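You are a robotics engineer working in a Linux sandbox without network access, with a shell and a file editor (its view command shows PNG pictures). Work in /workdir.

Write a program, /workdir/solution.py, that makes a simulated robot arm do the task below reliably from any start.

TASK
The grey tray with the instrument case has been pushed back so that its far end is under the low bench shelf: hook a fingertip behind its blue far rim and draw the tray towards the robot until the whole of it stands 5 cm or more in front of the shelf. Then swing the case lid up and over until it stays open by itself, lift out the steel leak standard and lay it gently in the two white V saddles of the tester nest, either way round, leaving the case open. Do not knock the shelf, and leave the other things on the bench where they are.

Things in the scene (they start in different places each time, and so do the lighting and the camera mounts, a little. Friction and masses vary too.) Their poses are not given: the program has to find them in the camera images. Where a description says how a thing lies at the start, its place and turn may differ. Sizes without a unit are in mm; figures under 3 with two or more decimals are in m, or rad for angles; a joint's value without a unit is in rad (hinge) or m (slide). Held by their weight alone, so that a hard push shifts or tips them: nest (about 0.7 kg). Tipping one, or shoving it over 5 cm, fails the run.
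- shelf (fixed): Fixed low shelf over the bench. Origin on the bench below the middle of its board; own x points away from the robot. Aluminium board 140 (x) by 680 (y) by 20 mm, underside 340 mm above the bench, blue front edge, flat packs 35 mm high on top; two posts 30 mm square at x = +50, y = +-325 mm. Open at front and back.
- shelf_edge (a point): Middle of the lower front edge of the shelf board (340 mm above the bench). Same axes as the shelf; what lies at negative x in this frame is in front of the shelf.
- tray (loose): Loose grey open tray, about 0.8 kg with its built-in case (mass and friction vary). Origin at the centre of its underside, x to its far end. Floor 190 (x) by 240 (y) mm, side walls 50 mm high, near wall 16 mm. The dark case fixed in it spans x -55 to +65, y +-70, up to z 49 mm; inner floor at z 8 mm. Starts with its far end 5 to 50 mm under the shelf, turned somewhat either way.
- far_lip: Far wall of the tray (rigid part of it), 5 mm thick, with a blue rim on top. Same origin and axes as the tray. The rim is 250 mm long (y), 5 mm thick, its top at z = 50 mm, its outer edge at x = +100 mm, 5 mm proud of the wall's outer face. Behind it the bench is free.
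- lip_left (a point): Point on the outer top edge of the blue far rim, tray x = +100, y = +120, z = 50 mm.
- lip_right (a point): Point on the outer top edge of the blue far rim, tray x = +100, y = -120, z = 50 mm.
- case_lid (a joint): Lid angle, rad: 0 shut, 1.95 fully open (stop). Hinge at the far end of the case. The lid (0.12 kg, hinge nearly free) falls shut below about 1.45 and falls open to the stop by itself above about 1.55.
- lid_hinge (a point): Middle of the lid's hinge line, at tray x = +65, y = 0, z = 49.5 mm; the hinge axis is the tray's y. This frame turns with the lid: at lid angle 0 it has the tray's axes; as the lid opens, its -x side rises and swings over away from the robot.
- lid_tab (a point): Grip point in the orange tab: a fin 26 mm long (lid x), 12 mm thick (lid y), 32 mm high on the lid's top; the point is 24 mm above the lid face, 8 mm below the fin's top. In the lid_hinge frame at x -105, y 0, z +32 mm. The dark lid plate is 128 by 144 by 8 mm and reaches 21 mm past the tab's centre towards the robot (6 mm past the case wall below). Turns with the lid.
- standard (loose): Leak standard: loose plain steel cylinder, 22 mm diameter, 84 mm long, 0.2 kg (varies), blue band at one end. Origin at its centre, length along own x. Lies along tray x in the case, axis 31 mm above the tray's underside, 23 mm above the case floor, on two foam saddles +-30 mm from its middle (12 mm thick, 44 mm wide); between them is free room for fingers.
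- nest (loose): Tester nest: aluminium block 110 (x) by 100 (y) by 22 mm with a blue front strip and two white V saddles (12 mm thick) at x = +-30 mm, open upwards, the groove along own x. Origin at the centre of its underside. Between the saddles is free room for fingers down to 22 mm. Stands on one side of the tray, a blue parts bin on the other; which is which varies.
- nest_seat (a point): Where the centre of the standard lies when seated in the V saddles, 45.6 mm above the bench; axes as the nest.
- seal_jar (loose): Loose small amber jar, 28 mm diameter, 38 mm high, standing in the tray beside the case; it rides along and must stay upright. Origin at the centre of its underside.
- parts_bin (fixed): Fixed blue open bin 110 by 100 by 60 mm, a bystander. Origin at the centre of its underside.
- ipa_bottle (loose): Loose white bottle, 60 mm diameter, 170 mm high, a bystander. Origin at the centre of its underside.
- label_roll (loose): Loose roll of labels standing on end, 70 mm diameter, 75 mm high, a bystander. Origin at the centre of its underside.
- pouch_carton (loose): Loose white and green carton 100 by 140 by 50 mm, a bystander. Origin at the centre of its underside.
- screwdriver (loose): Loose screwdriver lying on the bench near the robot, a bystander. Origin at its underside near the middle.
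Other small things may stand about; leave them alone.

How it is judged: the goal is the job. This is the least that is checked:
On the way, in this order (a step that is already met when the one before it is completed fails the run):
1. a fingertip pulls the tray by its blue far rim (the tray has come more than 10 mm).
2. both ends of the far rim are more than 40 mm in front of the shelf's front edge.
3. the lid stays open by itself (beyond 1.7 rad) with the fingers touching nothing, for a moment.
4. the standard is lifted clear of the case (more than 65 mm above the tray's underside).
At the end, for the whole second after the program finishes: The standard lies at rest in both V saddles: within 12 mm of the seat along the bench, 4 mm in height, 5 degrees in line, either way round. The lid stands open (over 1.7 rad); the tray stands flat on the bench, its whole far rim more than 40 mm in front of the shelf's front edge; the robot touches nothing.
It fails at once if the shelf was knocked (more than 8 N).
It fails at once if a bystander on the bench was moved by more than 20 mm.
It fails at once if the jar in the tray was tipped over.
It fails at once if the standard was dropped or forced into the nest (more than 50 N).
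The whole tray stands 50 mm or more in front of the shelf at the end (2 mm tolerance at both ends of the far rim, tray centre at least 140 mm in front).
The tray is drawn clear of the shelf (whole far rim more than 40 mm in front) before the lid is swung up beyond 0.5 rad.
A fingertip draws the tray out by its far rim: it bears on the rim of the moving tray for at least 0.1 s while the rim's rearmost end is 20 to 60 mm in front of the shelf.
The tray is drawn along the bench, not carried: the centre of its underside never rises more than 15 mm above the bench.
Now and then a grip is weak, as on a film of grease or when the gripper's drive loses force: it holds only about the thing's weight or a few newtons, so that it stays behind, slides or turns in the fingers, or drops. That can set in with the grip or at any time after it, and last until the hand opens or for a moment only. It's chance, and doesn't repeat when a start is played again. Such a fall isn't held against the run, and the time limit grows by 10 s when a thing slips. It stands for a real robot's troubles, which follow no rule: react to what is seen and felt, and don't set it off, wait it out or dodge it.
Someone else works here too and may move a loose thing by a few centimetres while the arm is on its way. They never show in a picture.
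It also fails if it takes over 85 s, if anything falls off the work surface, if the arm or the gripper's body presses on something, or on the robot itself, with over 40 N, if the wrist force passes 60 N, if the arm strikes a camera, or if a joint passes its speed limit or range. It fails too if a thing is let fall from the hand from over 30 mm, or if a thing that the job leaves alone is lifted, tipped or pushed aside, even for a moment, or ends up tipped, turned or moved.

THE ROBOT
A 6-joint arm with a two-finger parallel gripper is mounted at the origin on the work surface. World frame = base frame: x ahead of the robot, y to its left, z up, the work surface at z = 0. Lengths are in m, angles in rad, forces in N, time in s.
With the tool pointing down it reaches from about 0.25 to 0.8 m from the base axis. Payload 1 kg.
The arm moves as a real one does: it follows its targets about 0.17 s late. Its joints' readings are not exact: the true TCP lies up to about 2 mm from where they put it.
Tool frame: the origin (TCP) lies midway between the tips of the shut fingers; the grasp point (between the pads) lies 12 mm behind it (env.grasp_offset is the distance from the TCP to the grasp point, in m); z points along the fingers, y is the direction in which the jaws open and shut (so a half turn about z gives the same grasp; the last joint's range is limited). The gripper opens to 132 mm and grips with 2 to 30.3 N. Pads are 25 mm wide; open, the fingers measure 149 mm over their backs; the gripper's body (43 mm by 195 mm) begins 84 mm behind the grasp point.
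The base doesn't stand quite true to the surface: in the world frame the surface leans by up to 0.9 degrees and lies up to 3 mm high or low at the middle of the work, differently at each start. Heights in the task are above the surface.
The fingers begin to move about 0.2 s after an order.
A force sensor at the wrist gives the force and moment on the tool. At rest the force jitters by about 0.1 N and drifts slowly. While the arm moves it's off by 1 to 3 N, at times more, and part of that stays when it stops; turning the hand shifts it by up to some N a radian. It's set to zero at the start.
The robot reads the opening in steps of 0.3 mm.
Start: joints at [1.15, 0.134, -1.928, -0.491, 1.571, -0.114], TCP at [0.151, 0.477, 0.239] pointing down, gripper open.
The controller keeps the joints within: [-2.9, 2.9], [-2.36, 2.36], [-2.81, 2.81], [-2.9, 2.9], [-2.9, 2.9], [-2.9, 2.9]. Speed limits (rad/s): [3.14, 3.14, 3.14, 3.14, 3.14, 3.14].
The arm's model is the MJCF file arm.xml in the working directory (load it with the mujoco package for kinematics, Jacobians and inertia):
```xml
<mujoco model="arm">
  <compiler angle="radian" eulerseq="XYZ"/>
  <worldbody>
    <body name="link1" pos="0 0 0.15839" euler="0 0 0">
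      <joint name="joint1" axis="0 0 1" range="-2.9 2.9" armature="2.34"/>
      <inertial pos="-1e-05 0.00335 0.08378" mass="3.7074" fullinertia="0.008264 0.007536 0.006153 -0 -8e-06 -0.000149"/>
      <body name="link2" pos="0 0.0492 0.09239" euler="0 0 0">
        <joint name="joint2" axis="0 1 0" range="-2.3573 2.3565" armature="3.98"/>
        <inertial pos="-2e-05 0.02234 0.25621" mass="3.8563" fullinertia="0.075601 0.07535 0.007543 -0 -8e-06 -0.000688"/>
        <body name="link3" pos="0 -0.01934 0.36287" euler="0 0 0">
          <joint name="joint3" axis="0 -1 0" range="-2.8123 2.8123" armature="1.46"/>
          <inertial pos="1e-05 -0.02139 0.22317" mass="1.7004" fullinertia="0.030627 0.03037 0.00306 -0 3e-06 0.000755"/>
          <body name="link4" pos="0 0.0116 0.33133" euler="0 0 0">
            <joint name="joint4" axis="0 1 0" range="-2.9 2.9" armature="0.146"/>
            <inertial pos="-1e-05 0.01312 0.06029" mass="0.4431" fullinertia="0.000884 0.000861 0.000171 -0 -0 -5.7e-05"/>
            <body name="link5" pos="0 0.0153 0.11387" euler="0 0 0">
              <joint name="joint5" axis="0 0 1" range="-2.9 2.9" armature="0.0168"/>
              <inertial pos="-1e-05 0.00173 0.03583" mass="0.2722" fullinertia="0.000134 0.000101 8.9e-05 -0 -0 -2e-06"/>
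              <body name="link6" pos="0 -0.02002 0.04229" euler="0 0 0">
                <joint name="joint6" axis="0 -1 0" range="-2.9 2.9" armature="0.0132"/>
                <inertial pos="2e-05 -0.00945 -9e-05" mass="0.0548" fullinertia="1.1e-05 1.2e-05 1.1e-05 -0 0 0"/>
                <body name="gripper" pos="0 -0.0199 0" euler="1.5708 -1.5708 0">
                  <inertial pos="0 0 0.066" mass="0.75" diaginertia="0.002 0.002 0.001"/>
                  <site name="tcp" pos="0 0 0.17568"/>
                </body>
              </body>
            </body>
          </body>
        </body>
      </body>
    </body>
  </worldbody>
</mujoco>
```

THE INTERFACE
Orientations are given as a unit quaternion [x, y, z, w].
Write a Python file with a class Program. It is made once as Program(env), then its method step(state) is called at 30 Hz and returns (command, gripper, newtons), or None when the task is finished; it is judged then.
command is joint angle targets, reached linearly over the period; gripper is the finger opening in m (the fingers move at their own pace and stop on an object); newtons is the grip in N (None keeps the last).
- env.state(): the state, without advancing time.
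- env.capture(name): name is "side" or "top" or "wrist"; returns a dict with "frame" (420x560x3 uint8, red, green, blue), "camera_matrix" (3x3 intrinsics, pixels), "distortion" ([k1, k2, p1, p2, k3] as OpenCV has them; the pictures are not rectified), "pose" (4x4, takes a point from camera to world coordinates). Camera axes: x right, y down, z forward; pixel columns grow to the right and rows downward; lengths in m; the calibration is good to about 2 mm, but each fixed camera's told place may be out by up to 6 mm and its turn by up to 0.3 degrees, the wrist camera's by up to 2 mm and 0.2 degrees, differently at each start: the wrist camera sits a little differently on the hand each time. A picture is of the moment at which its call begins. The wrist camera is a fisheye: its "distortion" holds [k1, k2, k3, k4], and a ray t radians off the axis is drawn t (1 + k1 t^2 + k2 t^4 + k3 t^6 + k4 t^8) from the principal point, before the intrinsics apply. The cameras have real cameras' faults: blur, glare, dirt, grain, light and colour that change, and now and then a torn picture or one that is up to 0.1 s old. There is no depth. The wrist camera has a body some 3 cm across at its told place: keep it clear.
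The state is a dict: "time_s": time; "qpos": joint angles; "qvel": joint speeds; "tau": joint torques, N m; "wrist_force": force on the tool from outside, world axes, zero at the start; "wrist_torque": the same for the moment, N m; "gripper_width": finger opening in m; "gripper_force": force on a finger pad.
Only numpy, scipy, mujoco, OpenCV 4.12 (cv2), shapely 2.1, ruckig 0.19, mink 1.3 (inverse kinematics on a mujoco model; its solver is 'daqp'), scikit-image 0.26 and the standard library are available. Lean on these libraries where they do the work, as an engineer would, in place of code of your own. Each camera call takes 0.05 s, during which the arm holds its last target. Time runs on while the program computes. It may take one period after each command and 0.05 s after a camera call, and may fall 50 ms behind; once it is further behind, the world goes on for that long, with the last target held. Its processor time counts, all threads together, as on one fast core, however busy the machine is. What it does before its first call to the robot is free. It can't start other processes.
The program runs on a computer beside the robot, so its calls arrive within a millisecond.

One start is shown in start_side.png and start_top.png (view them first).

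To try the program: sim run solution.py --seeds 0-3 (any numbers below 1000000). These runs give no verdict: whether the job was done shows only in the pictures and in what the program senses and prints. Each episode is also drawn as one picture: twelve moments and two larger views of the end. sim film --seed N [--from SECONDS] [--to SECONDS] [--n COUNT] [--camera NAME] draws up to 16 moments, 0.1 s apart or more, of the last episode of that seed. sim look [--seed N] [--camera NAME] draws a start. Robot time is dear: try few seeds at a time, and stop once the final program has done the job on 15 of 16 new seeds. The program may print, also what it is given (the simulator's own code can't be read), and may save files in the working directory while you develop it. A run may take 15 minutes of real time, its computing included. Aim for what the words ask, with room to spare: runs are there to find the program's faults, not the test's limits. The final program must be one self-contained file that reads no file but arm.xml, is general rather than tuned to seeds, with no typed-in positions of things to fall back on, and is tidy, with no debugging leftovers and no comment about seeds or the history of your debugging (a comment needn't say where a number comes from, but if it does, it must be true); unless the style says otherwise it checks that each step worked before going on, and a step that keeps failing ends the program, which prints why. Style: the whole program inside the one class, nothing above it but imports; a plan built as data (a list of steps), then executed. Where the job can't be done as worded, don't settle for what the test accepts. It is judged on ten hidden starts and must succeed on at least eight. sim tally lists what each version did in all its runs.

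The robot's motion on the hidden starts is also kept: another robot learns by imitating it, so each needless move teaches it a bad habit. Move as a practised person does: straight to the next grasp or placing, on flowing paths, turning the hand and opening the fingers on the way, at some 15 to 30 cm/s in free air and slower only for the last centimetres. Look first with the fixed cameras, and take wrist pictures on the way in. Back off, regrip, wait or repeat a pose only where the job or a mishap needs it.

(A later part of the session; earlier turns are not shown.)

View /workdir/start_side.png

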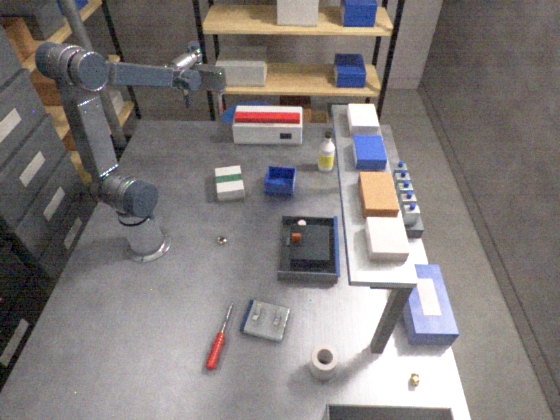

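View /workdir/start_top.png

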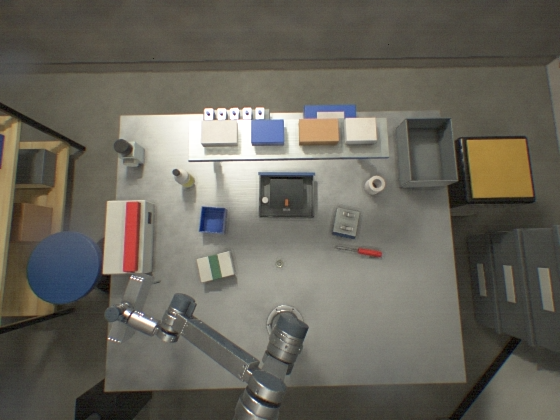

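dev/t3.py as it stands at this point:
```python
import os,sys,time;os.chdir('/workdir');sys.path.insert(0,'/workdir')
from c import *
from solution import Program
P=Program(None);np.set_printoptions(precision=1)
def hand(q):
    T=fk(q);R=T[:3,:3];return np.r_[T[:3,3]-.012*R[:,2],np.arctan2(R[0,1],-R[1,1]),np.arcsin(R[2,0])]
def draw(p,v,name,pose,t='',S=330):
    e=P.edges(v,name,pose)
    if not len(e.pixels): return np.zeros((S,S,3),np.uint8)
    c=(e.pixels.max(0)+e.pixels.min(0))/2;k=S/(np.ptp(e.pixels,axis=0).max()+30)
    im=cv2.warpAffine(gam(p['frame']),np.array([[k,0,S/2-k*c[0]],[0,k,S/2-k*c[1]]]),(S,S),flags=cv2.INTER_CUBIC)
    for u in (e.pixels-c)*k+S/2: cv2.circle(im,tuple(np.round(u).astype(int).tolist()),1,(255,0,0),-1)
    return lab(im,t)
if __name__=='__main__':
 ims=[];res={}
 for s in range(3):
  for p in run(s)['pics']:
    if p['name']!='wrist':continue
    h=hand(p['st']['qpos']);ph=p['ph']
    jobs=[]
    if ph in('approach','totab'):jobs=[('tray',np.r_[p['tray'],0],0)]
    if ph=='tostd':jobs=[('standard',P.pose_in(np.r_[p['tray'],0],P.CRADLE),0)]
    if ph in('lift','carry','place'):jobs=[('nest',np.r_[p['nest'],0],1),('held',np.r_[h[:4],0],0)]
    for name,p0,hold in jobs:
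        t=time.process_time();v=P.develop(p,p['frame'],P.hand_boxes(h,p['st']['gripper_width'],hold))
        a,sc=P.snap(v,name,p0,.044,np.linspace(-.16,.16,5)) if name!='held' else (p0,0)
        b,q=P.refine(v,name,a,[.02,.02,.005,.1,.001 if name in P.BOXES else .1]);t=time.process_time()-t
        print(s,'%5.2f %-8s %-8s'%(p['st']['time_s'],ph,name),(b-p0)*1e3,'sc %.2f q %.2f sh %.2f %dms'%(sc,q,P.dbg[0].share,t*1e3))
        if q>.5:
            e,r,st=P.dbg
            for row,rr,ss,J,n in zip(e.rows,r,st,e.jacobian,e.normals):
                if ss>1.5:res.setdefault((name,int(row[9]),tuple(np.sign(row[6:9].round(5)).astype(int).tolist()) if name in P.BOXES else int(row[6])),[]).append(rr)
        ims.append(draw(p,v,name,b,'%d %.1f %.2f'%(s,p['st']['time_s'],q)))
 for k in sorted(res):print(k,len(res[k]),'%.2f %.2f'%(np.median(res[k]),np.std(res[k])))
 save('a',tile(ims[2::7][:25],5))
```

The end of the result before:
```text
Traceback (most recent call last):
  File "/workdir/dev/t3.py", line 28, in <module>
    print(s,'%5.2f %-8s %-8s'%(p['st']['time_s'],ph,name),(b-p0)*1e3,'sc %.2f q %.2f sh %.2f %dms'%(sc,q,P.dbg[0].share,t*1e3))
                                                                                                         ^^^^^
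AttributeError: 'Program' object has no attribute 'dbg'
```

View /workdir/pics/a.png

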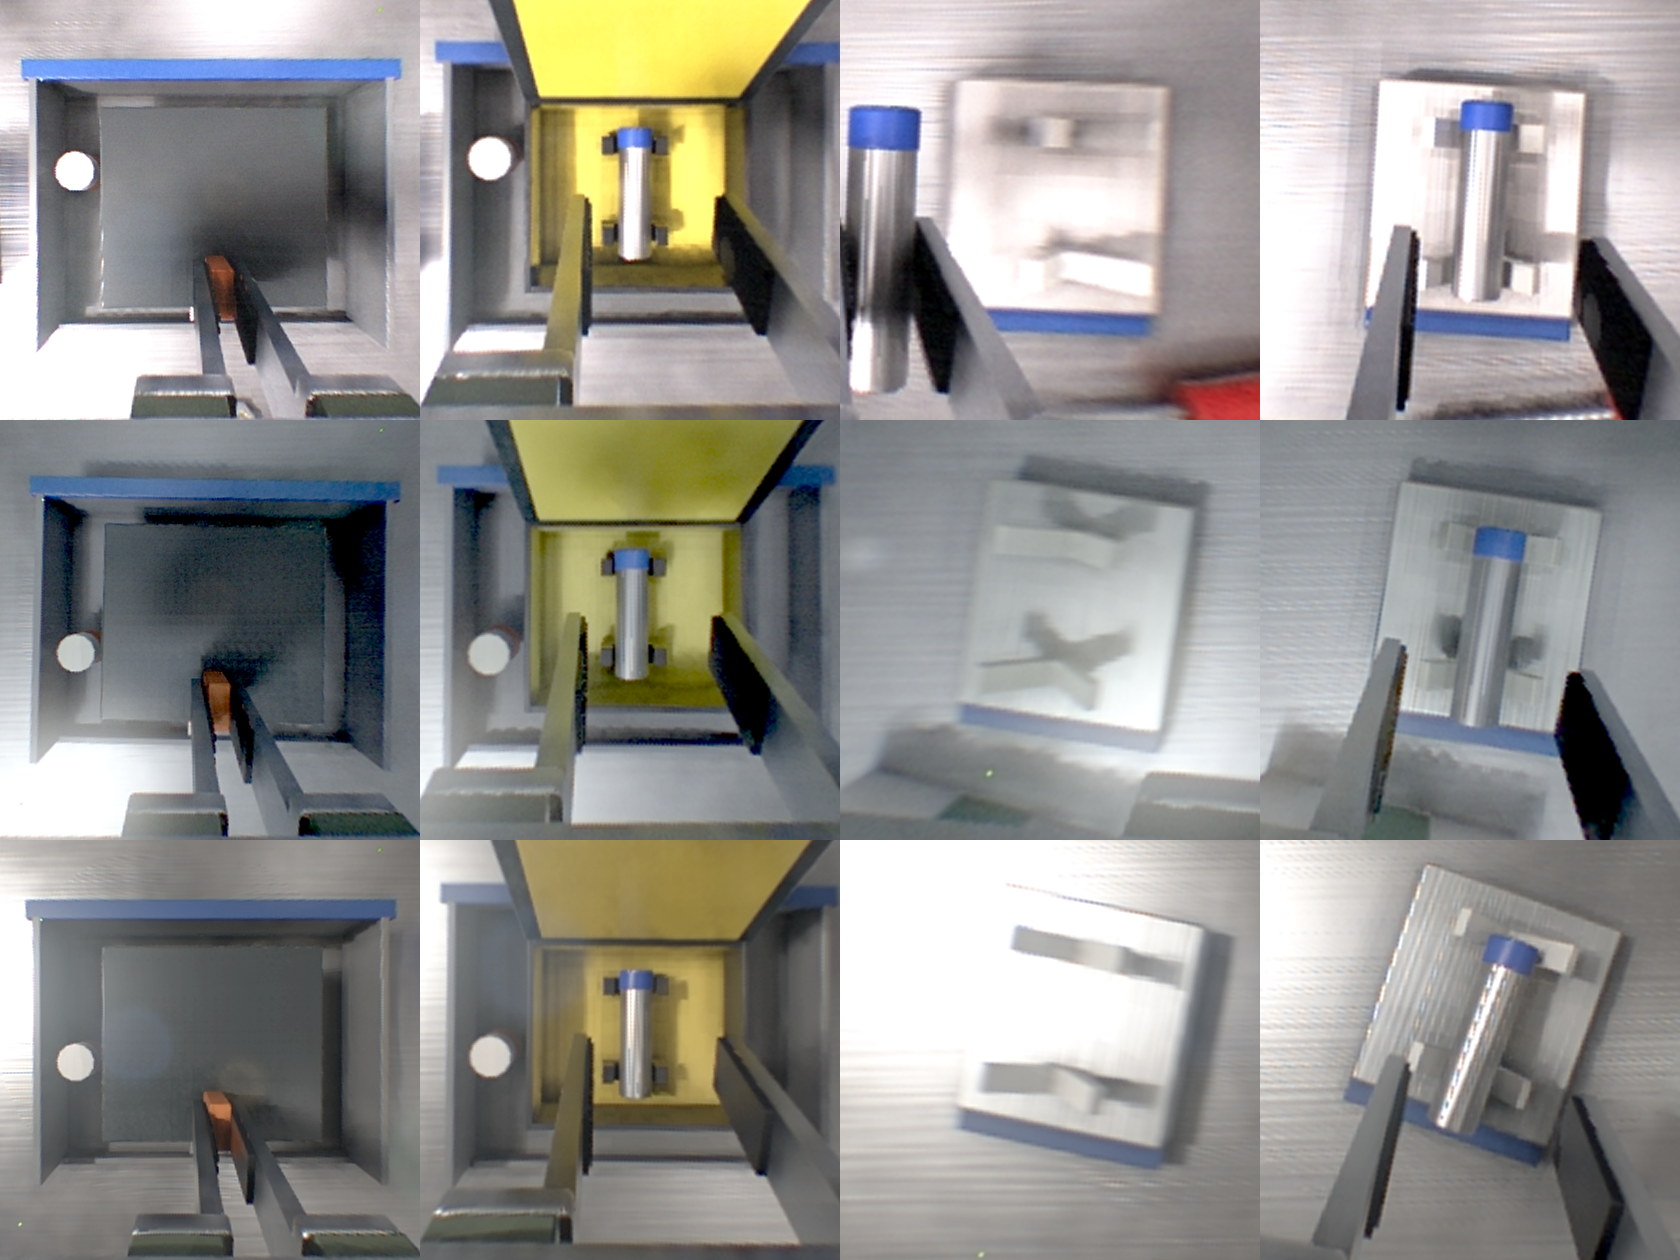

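```bash
cd /workdir/dev; sed -i 's/P.dbg\[0\].share,/P.dbg[0].share if q else 0,/' t3.py; OMP_NUM_THREADS=1 python t3.py | grep -v '^1 '
```

View /workdir/pics/a.png

```text
0  0.33 approach tray     [0. 0. 0. 0. 0.] sc 0.00 q 0.00 sh 0.00 15ms
0  0.65 approach tray     [ 6.5  0.8 -0.9  4.7  0. ] sc 0.80 q 0.91 sh 0.40 19ms
0  0.97 approach tray     [ 5.5 -1.6 -0.3 26.3 -0. ] sc 0.81 q 0.91 sh 0.85 25ms
0  1.28 approach tray     [ 3.7 -2.8 -0.1 17.4 -0. ] sc 0.80 q 0.93 sh 1.00 28ms
0  1.60 approach tray     [ 1.2 -2.9  1.3 16.   0. ] sc 0.80 q 0.97 sh 1.00 27ms
0  1.92 approach tray     [-0.8 -3.7  2.1 17.7  0. ] sc 0.78 q 0.94 sh 1.00 30ms
0  2.23 approach tray     [-2.9 -3.9  3.2 19.6  0. ] sc 0.75 q 0.91 sh 0.98 29ms
0  2.55 approach tray     [-4.7 -3.9  2.6 17.4  0.1] sc 0.83 q 0.99 sh 0.92 22ms
0  2.87 approach tray     [-5.3 -3.8  2.4 19.3 -0. ] sc 0.77 q 0.95 sh 0.56 18ms
0  3.18 approach tray     [-5.4 -4.9  1.3 18.  -0. ] sc 0.74 q 0.98 sh 0.42 16ms
0  3.50 approach tray     [-7.  -6.7  0.1 22.1  0. ] sc 0.75 q 0.00 sh 0.00 10ms
0  5.78 totab    tray     [0. 0. 0. 0. 0.] sc 0.00 q 0.00 sh 0.00 9ms
0  6.10 totab    tray     [-1.7 -3.4  1.   1.3  0. ] sc 0.71 q 1.00 sh 0.28 14ms
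0  6.42 totab    tray     [-1.5 -3.7  0.1  2.1  0. ] sc 0.80 q 1.00 sh 0.28 15ms
0  6.73 totab    tray     [-1.4 -2.6  1.8  4.2  0. ] sc 0.73 q 1.00 sh 0.44 19ms
0  7.05 totab    tray     [-0.9 -1.4  1.5  1.9  0. ] sc 0.79 q 0.97 sh 0.72 23ms
0  7.37 totab    tray     [-0.5 -1.   1.4  3.4  0.1] sc 0.81 q 0.98 sh 0.95 28ms
0  7.68 totab    tray     [-0.5 -0.7  2.1  3.7  0. ] sc 0.80 q 0.93 sh 0.94 22ms
0  8.00 totab    tray     [-0.5 -0.7  2.3  3.6  0.1] sc 0.81 q 0.96 sh 0.93 24ms
0  8.32 totab    tray     [-0.6 -0.7  2.6  2.   0. ] sc 0.80 q 0.95 sh 0.75 23ms
0 11.80 tostd    standard [-44.   8.   0.   0.   0.] sc 0.61 q 0.00 sh 0.00 10ms
0 12.22 tostd    standard [   9.4    0.9   -0.6 -116.3  -20.5] sc 0.85 q 0.83 sh 1.00 15ms
0 12.43 tostd    standard [  9.1   0.1   0.  -84.7 -30.4] sc 0.85 q 0.82 sh 1.00 14ms
0 12.75 tostd    standard [   8.7    1.4    0.4 -117.5  -57.7] sc 0.84 q 0.85 sh 1.00 13ms
0 13.07 tostd    standard [   8.5    1.7    1.3 -119.9  -68.9] sc 0.82 q 0.83 sh 1.00 13ms
0 13.38 tostd    standard [  8.4  -2.6   1.2   2.9 -47.5] sc 0.83 q 0.95 sh 1.00 13ms
0 13.70 tostd    standard [   8.4    3.2    2.  -157.3  -56.7] sc 0.85 q 0.87 sh 0.89 12ms
0 14.02 tostd    standard [   9.1    3.2   -0.9 -162.1   18.8] sc 0.85 q 0.86 sh 0.85 20ms
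0 14.33 tostd    standard [ 8.6 -1.7 -0.   0.1 -1.9] sc 0.88 q 0.96 sh 0.57 16ms
0 14.65 tostd    standard [ 8.7 -1.8  0.2  3.4  2.3] sc 0.87 q 0.96 sh 0.57 13ms
0 14.97 lift     nest     [  8.8 -12.4  -1.8  23.3   0. ] sc 0.76 q 0.80 sh 0.81 15ms
0 14.97 lift     held     [ 6.1 -1.7  0.5  6.3 12.6] sc 0.00 q 0.53 sh 0.54 4ms
0 15.28 lift     nest     [  9.  -11.6  -1.8  24.    0. ] sc 0.77 q 0.82 sh 0.81 14ms
0 15.28 lift     held     [  7.9  -1.9  -0.9  -2.8 -24.2] sc 0.00 q 0.98 sh 0.57 4ms
0 15.60 carry    nest     [ 9.7 -1.  -0.8 22.8  0. ] sc 0.77 q 0.89 sh 0.81 14ms
0 15.60 carry    held     [ -3.2  -2.   -1.4 -10.7 -14.1] sc 0.00 q 0.41 sh 0.52 4ms
0 15.92 carry    nest     [ 9.5 -0.  -0.4 24.1  0. ] sc 0.75 q 0.89 sh 0.81 14ms
0 15.92 carry    held     [ 5.5 -2.  -1.5 -3.9 -1.1] sc 0.00 q 0.60 sh 0.54 4ms
0 16.23 carry    nest     [ 8.6 -1.4 -0.7 23.   0. ] sc 0.75 q 0.88 sh 0.81 12ms
0 16.23 carry    held     [ -1.9   3.9  -2.8 -49.4 -21. ] sc 0.00 q 0.35 sh 0.63 3ms
0 16.55 carry    nest     [ 7.5 -2.5 -0.7 17.6  0. ] sc 0.78 q 0.88 sh 0.81 12ms
0 16.55 carry    held     [  7.4  -2.1  -2.1 -13.3 -25.4] sc 0.00 q 0.96 sh 0.59 4ms
0 16.87 carry    nest     [ 6.3 -3.7 -2.5  8.5  0. ] sc 0.79 q 1.00 sh 0.60 10ms
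0 16.87 carry    held     [ -4.9  -0.9   0.1 -36.5  12.2] sc 0.00 q 0.24 sh 0.48 3ms
0 17.18 place    nest     [ 4.7 -2.8 -0.9  8.8 -0. ] sc 0.76 q 1.00 sh 0.36 10ms
0 17.18 place    held     [ -1.1  -1.8  -1.3 -14.5  -3.1] sc 0.00 q 0.33 sh 0.54 3ms
0 17.50 place    nest     [ 4.5 -3.9 -4.3 19.4  0. ] sc 0.80 q 1.00 sh 0.43 10ms
0 17.50 place    held     [ 7.2 -2.3 -1.7 -8.9 -4.7] sc 0.00 q 1.00 sh 0.59 4ms
0 17.82 place    nest     [ 4.4 -3.8 -4.4 21.5 -0. ] sc 0.77 q 1.00 sh 0.39 9ms
0 17.82 place    held     [-2.2 -1.7 -0.5 -8.2  2.7] sc 0.00 q 0.41 sh 0.52 4ms
0 18.13 place    nest     [ 4.3 -3.9 -4.2 21.9  0. ] sc 0.78 q 1.00 sh 0.39 9ms
0 18.13 place    held     [ 1.6 -1.9 -0.8 -7.4 -3.6] sc 0.00 q 0.41 sh 0.52 4ms
0 18.45 place    nest     [ 4.3 -3.8 -4.4 20.2 -0. ] sc 0.76 q 1.00 sh 0.39 10ms
0 18.45 place    held     [ 1.8 -2.  -0.5  1.7  5.7] sc 0.00 q 0.45 sh 0.52 5ms
0 18.77 place    nest     [ 4.4 -3.7 -3.9 21.8  0. ] sc 0.78 q 1.00 sh 0.39 10ms
0 18.77 place    held     [ 0.3 -1.8 -1.  -6.  -4.8] sc 0.00 q 0.27 sh 0.52 4ms
0 19.08 place    nest     [ 4.4 -3.6 -3.9 20.  -0. ] sc 0.77 q 1.00 sh 0.39 10ms
0 19.08 place    held     [ 0.6 -1.9 -1.2  6.4 -6.2] sc 0.00 q 0.36 sh 0.52 4ms
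2  0.33 approach tray     [0. 0. 0. 0. 0.] sc 0.00 q 0.00 sh 0.00 8ms
2  0.65 approach tray     [0. 0. 0. 0. 0.] sc 0.00 q 0.00 sh 0.00 7ms
2  0.97 approach tray     [ 5.5  3.8 -1.1 -2.6  0. ] sc 0.67 q 0.88 sh 0.52 16ms
2  1.28 approach tray     [1.6 2.1 0.6 9.9 0. ] sc 0.73 q 0.92 sh 0.95 21ms
2  1.60 approach tray     [ 0.4  0.1 -0.7 10.7  0. ] sc 0.76 q 0.99 sh 1.00 21ms
2  1.92 approach tray     [-1.5 -0.2 -0.1  6.6  0.1] sc 0.77 q 0.99 sh 1.00 20ms
2  2.23 approach tray     [-3.3 -0.7  0.2  6.6  0.1] sc 0.75 q 0.97 sh 1.00 21ms
2  2.55 approach tray     [-4.8 -1.4 -0.7  8.3  0.1] sc 0.74 q 0.95 sh 0.98 22ms
2  2.87 approach tray     [-6.1 -0.7 -1.1  6.8  0. ] sc 0.72 q 0.96 sh 0.92 22ms
2  3.18 approach tray     [-6.5 -1.2 -2.2  9.9 -0. ] sc 0.66 q 0.93 sh 0.53 18ms
2  3.50 approach tray     [-7.3 -1.8 -2.8 13.8 -0. ] sc 0.59 q 0.95 sh 0.38 16ms
2  3.82 approach tray     [-8.   0.9  0.   0.   0. ] sc 0.63 q 0.00 sh 0.00 9ms
2  6.03 totab    tray     [0. 0. 0. 0. 0.] sc 0.00 q 0.00 sh 0.00 8ms
2  6.35 totab    tray     [ 0.7 -1.1 -2.4 -1.3 -0. ] sc 0.67 q 1.00 sh 0.29 11ms
2  6.67 totab    tray     [ 0.9 -1.6 -2.6 -0.6 -0. ] sc 0.68 q 1.00 sh 0.29 14ms
2  6.98 totab    tray     [ 0.9 -1.8 -2.7  3.4 -0. ] sc 0.69 q 0.95 sh 0.45 18ms
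2  7.30 totab    tray     [ 1.  -1.2 -3.4 -0.2 -0. ] sc 0.71 q 0.98 sh 0.73 20ms
2  7.62 totab    tray     [ 1.6 -0.8 -3.6  2.1  0.1] sc 0.73 q 0.98 sh 0.95 21ms
2  7.93 totab    tray     [ 1.7 -0.6 -2.9  1.   0.1] sc 0.75 q 0.98 sh 0.95 24ms
2  8.25 totab    tray     [ 1.8 -0.6 -2.8  0.9  0.2] sc 0.76 q 0.99 sh 0.95 22ms
2  8.57 totab    tray     [ 1.8 -0.4 -2.8 -0.5  0.2] sc 0.74 q 0.98 sh 0.76 20ms
2 12.05 tostd    standard [-43.2  11.5   0.  -80.    0. ] sc 0.63 q 0.00 sh 0.00 10ms
2 12.47 tostd    standard [   8.5    1.9    1.  -154.8  -31. ] sc 0.83 q 0.89 sh 1.00 12ms
2 12.68 tostd    standard [   7.5    1.3    2.3 -142.1  -80.4] sc 0.83 q 0.91 sh 1.00 12ms
2 13.00 tostd    standard [  8.9 -11.5  -1.1 216.   -1.7] sc 0.79 q 0.91 sh 1.00 13ms
2 13.32 tostd    standard [   6.7    3.     2.6 -159.6 -113.1] sc 0.78 q 0.85 sh 1.00 12ms
2 13.63 tostd    standard [   6.9    0.7   -2.9 -118.2  -63.1] sc 0.77 q 0.76 sh 1.00 13ms
2 13.95 tostd    standard [   6.5    2.    -1.4 -141.5 -104.5] sc 0.80 q 0.85 sh 0.89 12ms
2 14.27 tostd    standard [  6.9  -3.   -5.7 -13.  -26.8] sc 0.79 q 0.95 sh 0.87 13ms
2 14.58 tostd    standard [  6.8  -2.5  -3.    5.5 -24.3] sc 0.84 q 1.00 sh 0.59 12ms
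2 14.90 tostd    standard [  7.1  -1.4  -3.2 -13.5 -23. ] sc 0.86 q 1.00 sh 0.57 12ms
2 15.22 lift     nest     [-3.7 -0.3 -5.1  1.7  0.1] sc 0.66 q 0.89 sh 0.81 17ms
2 15.22 lift     held     [  6.4  -1.7  -3.    7.3 -44.2] sc 0.00 q 1.00 sh 0.57 7ms
2 15.53 lift     nest     [-3.7 -0.6 -5.3 -1.2  0. ] sc 0.64 q 0.86 sh 0.81 17ms
2 15.53 lift     held     [  6.5  -1.1  -3.4 -10.7 -33.6] sc 0.00 q 0.98 sh 0.57 7ms
2 15.85 carry    nest     [-3.7 -0.5 -5.9 -5.8  0. ] sc 0.65 q 0.83 sh 0.81 17ms
2 15.85 carry    held     [  6.6  -1.1  -2.7 -11.9 -23.6] sc 0.00 q 1.00 sh 0.57 7ms
2 16.17 carry    nest     [-1.6 -8.7  0.6 -5.5  0. ] sc 0.63 q 0.92 sh 0.81 17ms
2 16.17 carry    held     [  6.5  -1.2  -3.6  -8.7 -41.2] sc 0.00 q 1.00 sh 0.57 5ms
2 16.48 carry    nest     [ -1.1  -6.6   0.1 -12.6  -0. ] sc 0.59 q 0.82 sh 0.81 14ms
2 16.48 carry    held     [  6.5  -1.3  -2.8  -6.8 -33.1] sc 0.00 q 1.00 sh 0.57 5ms
2 16.80 carry    nest     [-0.8 -4.7 -1.6 -6.5 -0. ] sc 0.57 q 0.79 sh 0.81 15ms
2 16.80 carry    held     [  6.   -1.8  -5.  -11.6 -59.4] sc 0.00 q 1.00 sh 0.54 5ms
2 17.12 carry    nest     [ 15.2 -12.3  -5.5   0.7   0. ] sc 0.58 q 0.82 sh 0.81 15ms
2 17.12 carry    held     [  5.9  -2.1  -5.3 -13.5 -67.9] sc 0.00 q 1.00 sh 0.54 6ms
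2 17.43 place    nest     [ 15.8 -14.1  -4.8  -1.2   0. ] sc 0.66 q 0.94 sh 0.54 14ms
2 17.43 place    held     [  5.8  -2.8  -5.4   0.3 -63.9] sc 0.00 q 1.00 sh 0.54 5ms
2 17.75 place    nest     [ 16.5 -14.   -3.5  -2.1   0. ] sc 0.67 q 1.00 sh 0.50 14ms
2 17.75 place    held     [  5.7  -2.6  -5.8 -10.9 -54.9] sc 0.00 q 1.00 sh 0.57 6ms
2 18.07 place    nest     [ 16.4 -13.7  -3.   -6.3   0. ] sc 0.65 q 1.00 sh 0.49 13ms
2 18.07 place    held     [  5.8  -2.4  -4.5 -17.  -54. ] sc 0.00 q 0.96 sh 0.57 5ms
2 18.38 place    nest     [ 19.1 -12.9  -3.6 -53.2   0. ] sc 0.74 q 1.00 sh 0.47 13ms
2 18.38 place    held     [  5.8  -2.6  -4.5 -10.5 -48.2] sc 0.00 q 0.98 sh 0.54 6ms
2 18.70 place    nest     [ 20.  -12.5  -3.5 -71.3   0. ] sc 0.68 q 1.00 sh 0.47 12ms
2 18.70 place    held     [  5.7  -2.6  -4.5 -10.9 -52.2] sc 0.00 q 0.98 sh 0.54 5ms
('held', 0, 0) 166 0.18 0.82
('held', 1, -1) 168 0.29 0.22
('held', 1, 0) 231 -0.06 0.22
('held', 1, 1) 163 0.30 0.32
('nest', 0, (-1, 0, -1)) 320 0.01 0.38
('nest', 0, (0, -1, -1)) 313 0.02 0.64
('nest', 0, (0, 1, -1)) 310 0.02 0.42
('nest', 0, (1, 0, -1)) 168 0.25 0.49
('nest', 1, (0, -1, -1)) 57 0.01 0.81
('nest', 1, (0, -1, 1)) 18 1.84 0.96
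('nest', 1, (0, 1, -1)) 22 0.97 0.71
('nest', 1, (0, 1, 1)) 16 -1.92 1.33
('nest', 1, (1, -1, 0)) 24 -0.45 0.80
('nest', 1, (1, 0, -1)) 160 -0.06 0.38
('nest', 1, (1, 1, 0)) 24 -0.45 0.61
('standard', 0, 0) 447 0.25 1.36
('standard', 0, 1) 90 -0.08 0.75
('standard', 1, -1) 168 0.21 0.43
('standard', 1, 0) 223 -0.00 0.32
('standard', 1, 1) 162 0.25 0.47
('tray', -1, (-1, -1, 0)) 80 0.26 0.20
('tray', -1, (-1, 0, -1)) 48 -0.05 0.22
('tray', -1, (-1, 0, 1)) 57 0.52 0.36
('tray', -1, (-1, 1, 0)) 79 0.49 0.35
('tray', -1, (0, -1, 1)) 150 0.26 0.50
('tray', -1, (0, 1, -1)) 133 -0.20 0.31
('tray', -1, (1, -1, 0)) 60 0.49 0.55
('tray', -1, (1, 0, -1)) 39 0.03 0.36
('tray', -1, (1, 0, 1)) 44 0.48 0.27
('tray', -1, (1, 1, 0)) 67 0.46 0.28
('tray', 0, (-1, 0, -1)) 388 0.02 1.01
('tray', 0, (0, -1, -1)) 345 -0.07 0.67
('tray', 0, (0, 1, -1)) 260 0.28 0.84
('tray', 0, (1, 0, -1)) 206 -0.39 0.83
('tray', 1, (-1, -1, 0)) 46 0.26 0.41
('tray', 1, (-1, 0, -1)) 666 -0.03 0.21
('tray', 1, (-1, 0, 1)) 76 0.00 0.44
('tray', 1, (-1, 1, 0)) 14 -0.05 0.15
('tray', 1, (0, -1, -1)) 108 0.03 0.34
('tray', 1, (0, -1, 1)) 48 0.31 0.46
('tray', 1, (0, 1, -1)) 147 0.01 0.23
('tray', 1, (1, -1, 0)) 50 0.45 0.26
('tray', 1, (1, 0, -1)) 127 -0.06 0.28
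('tray', 1, (1, 0, 1)) 601 -0.01 0.29
('tray', 1, (1, 1, 0)) 76 0.40 0.37
```

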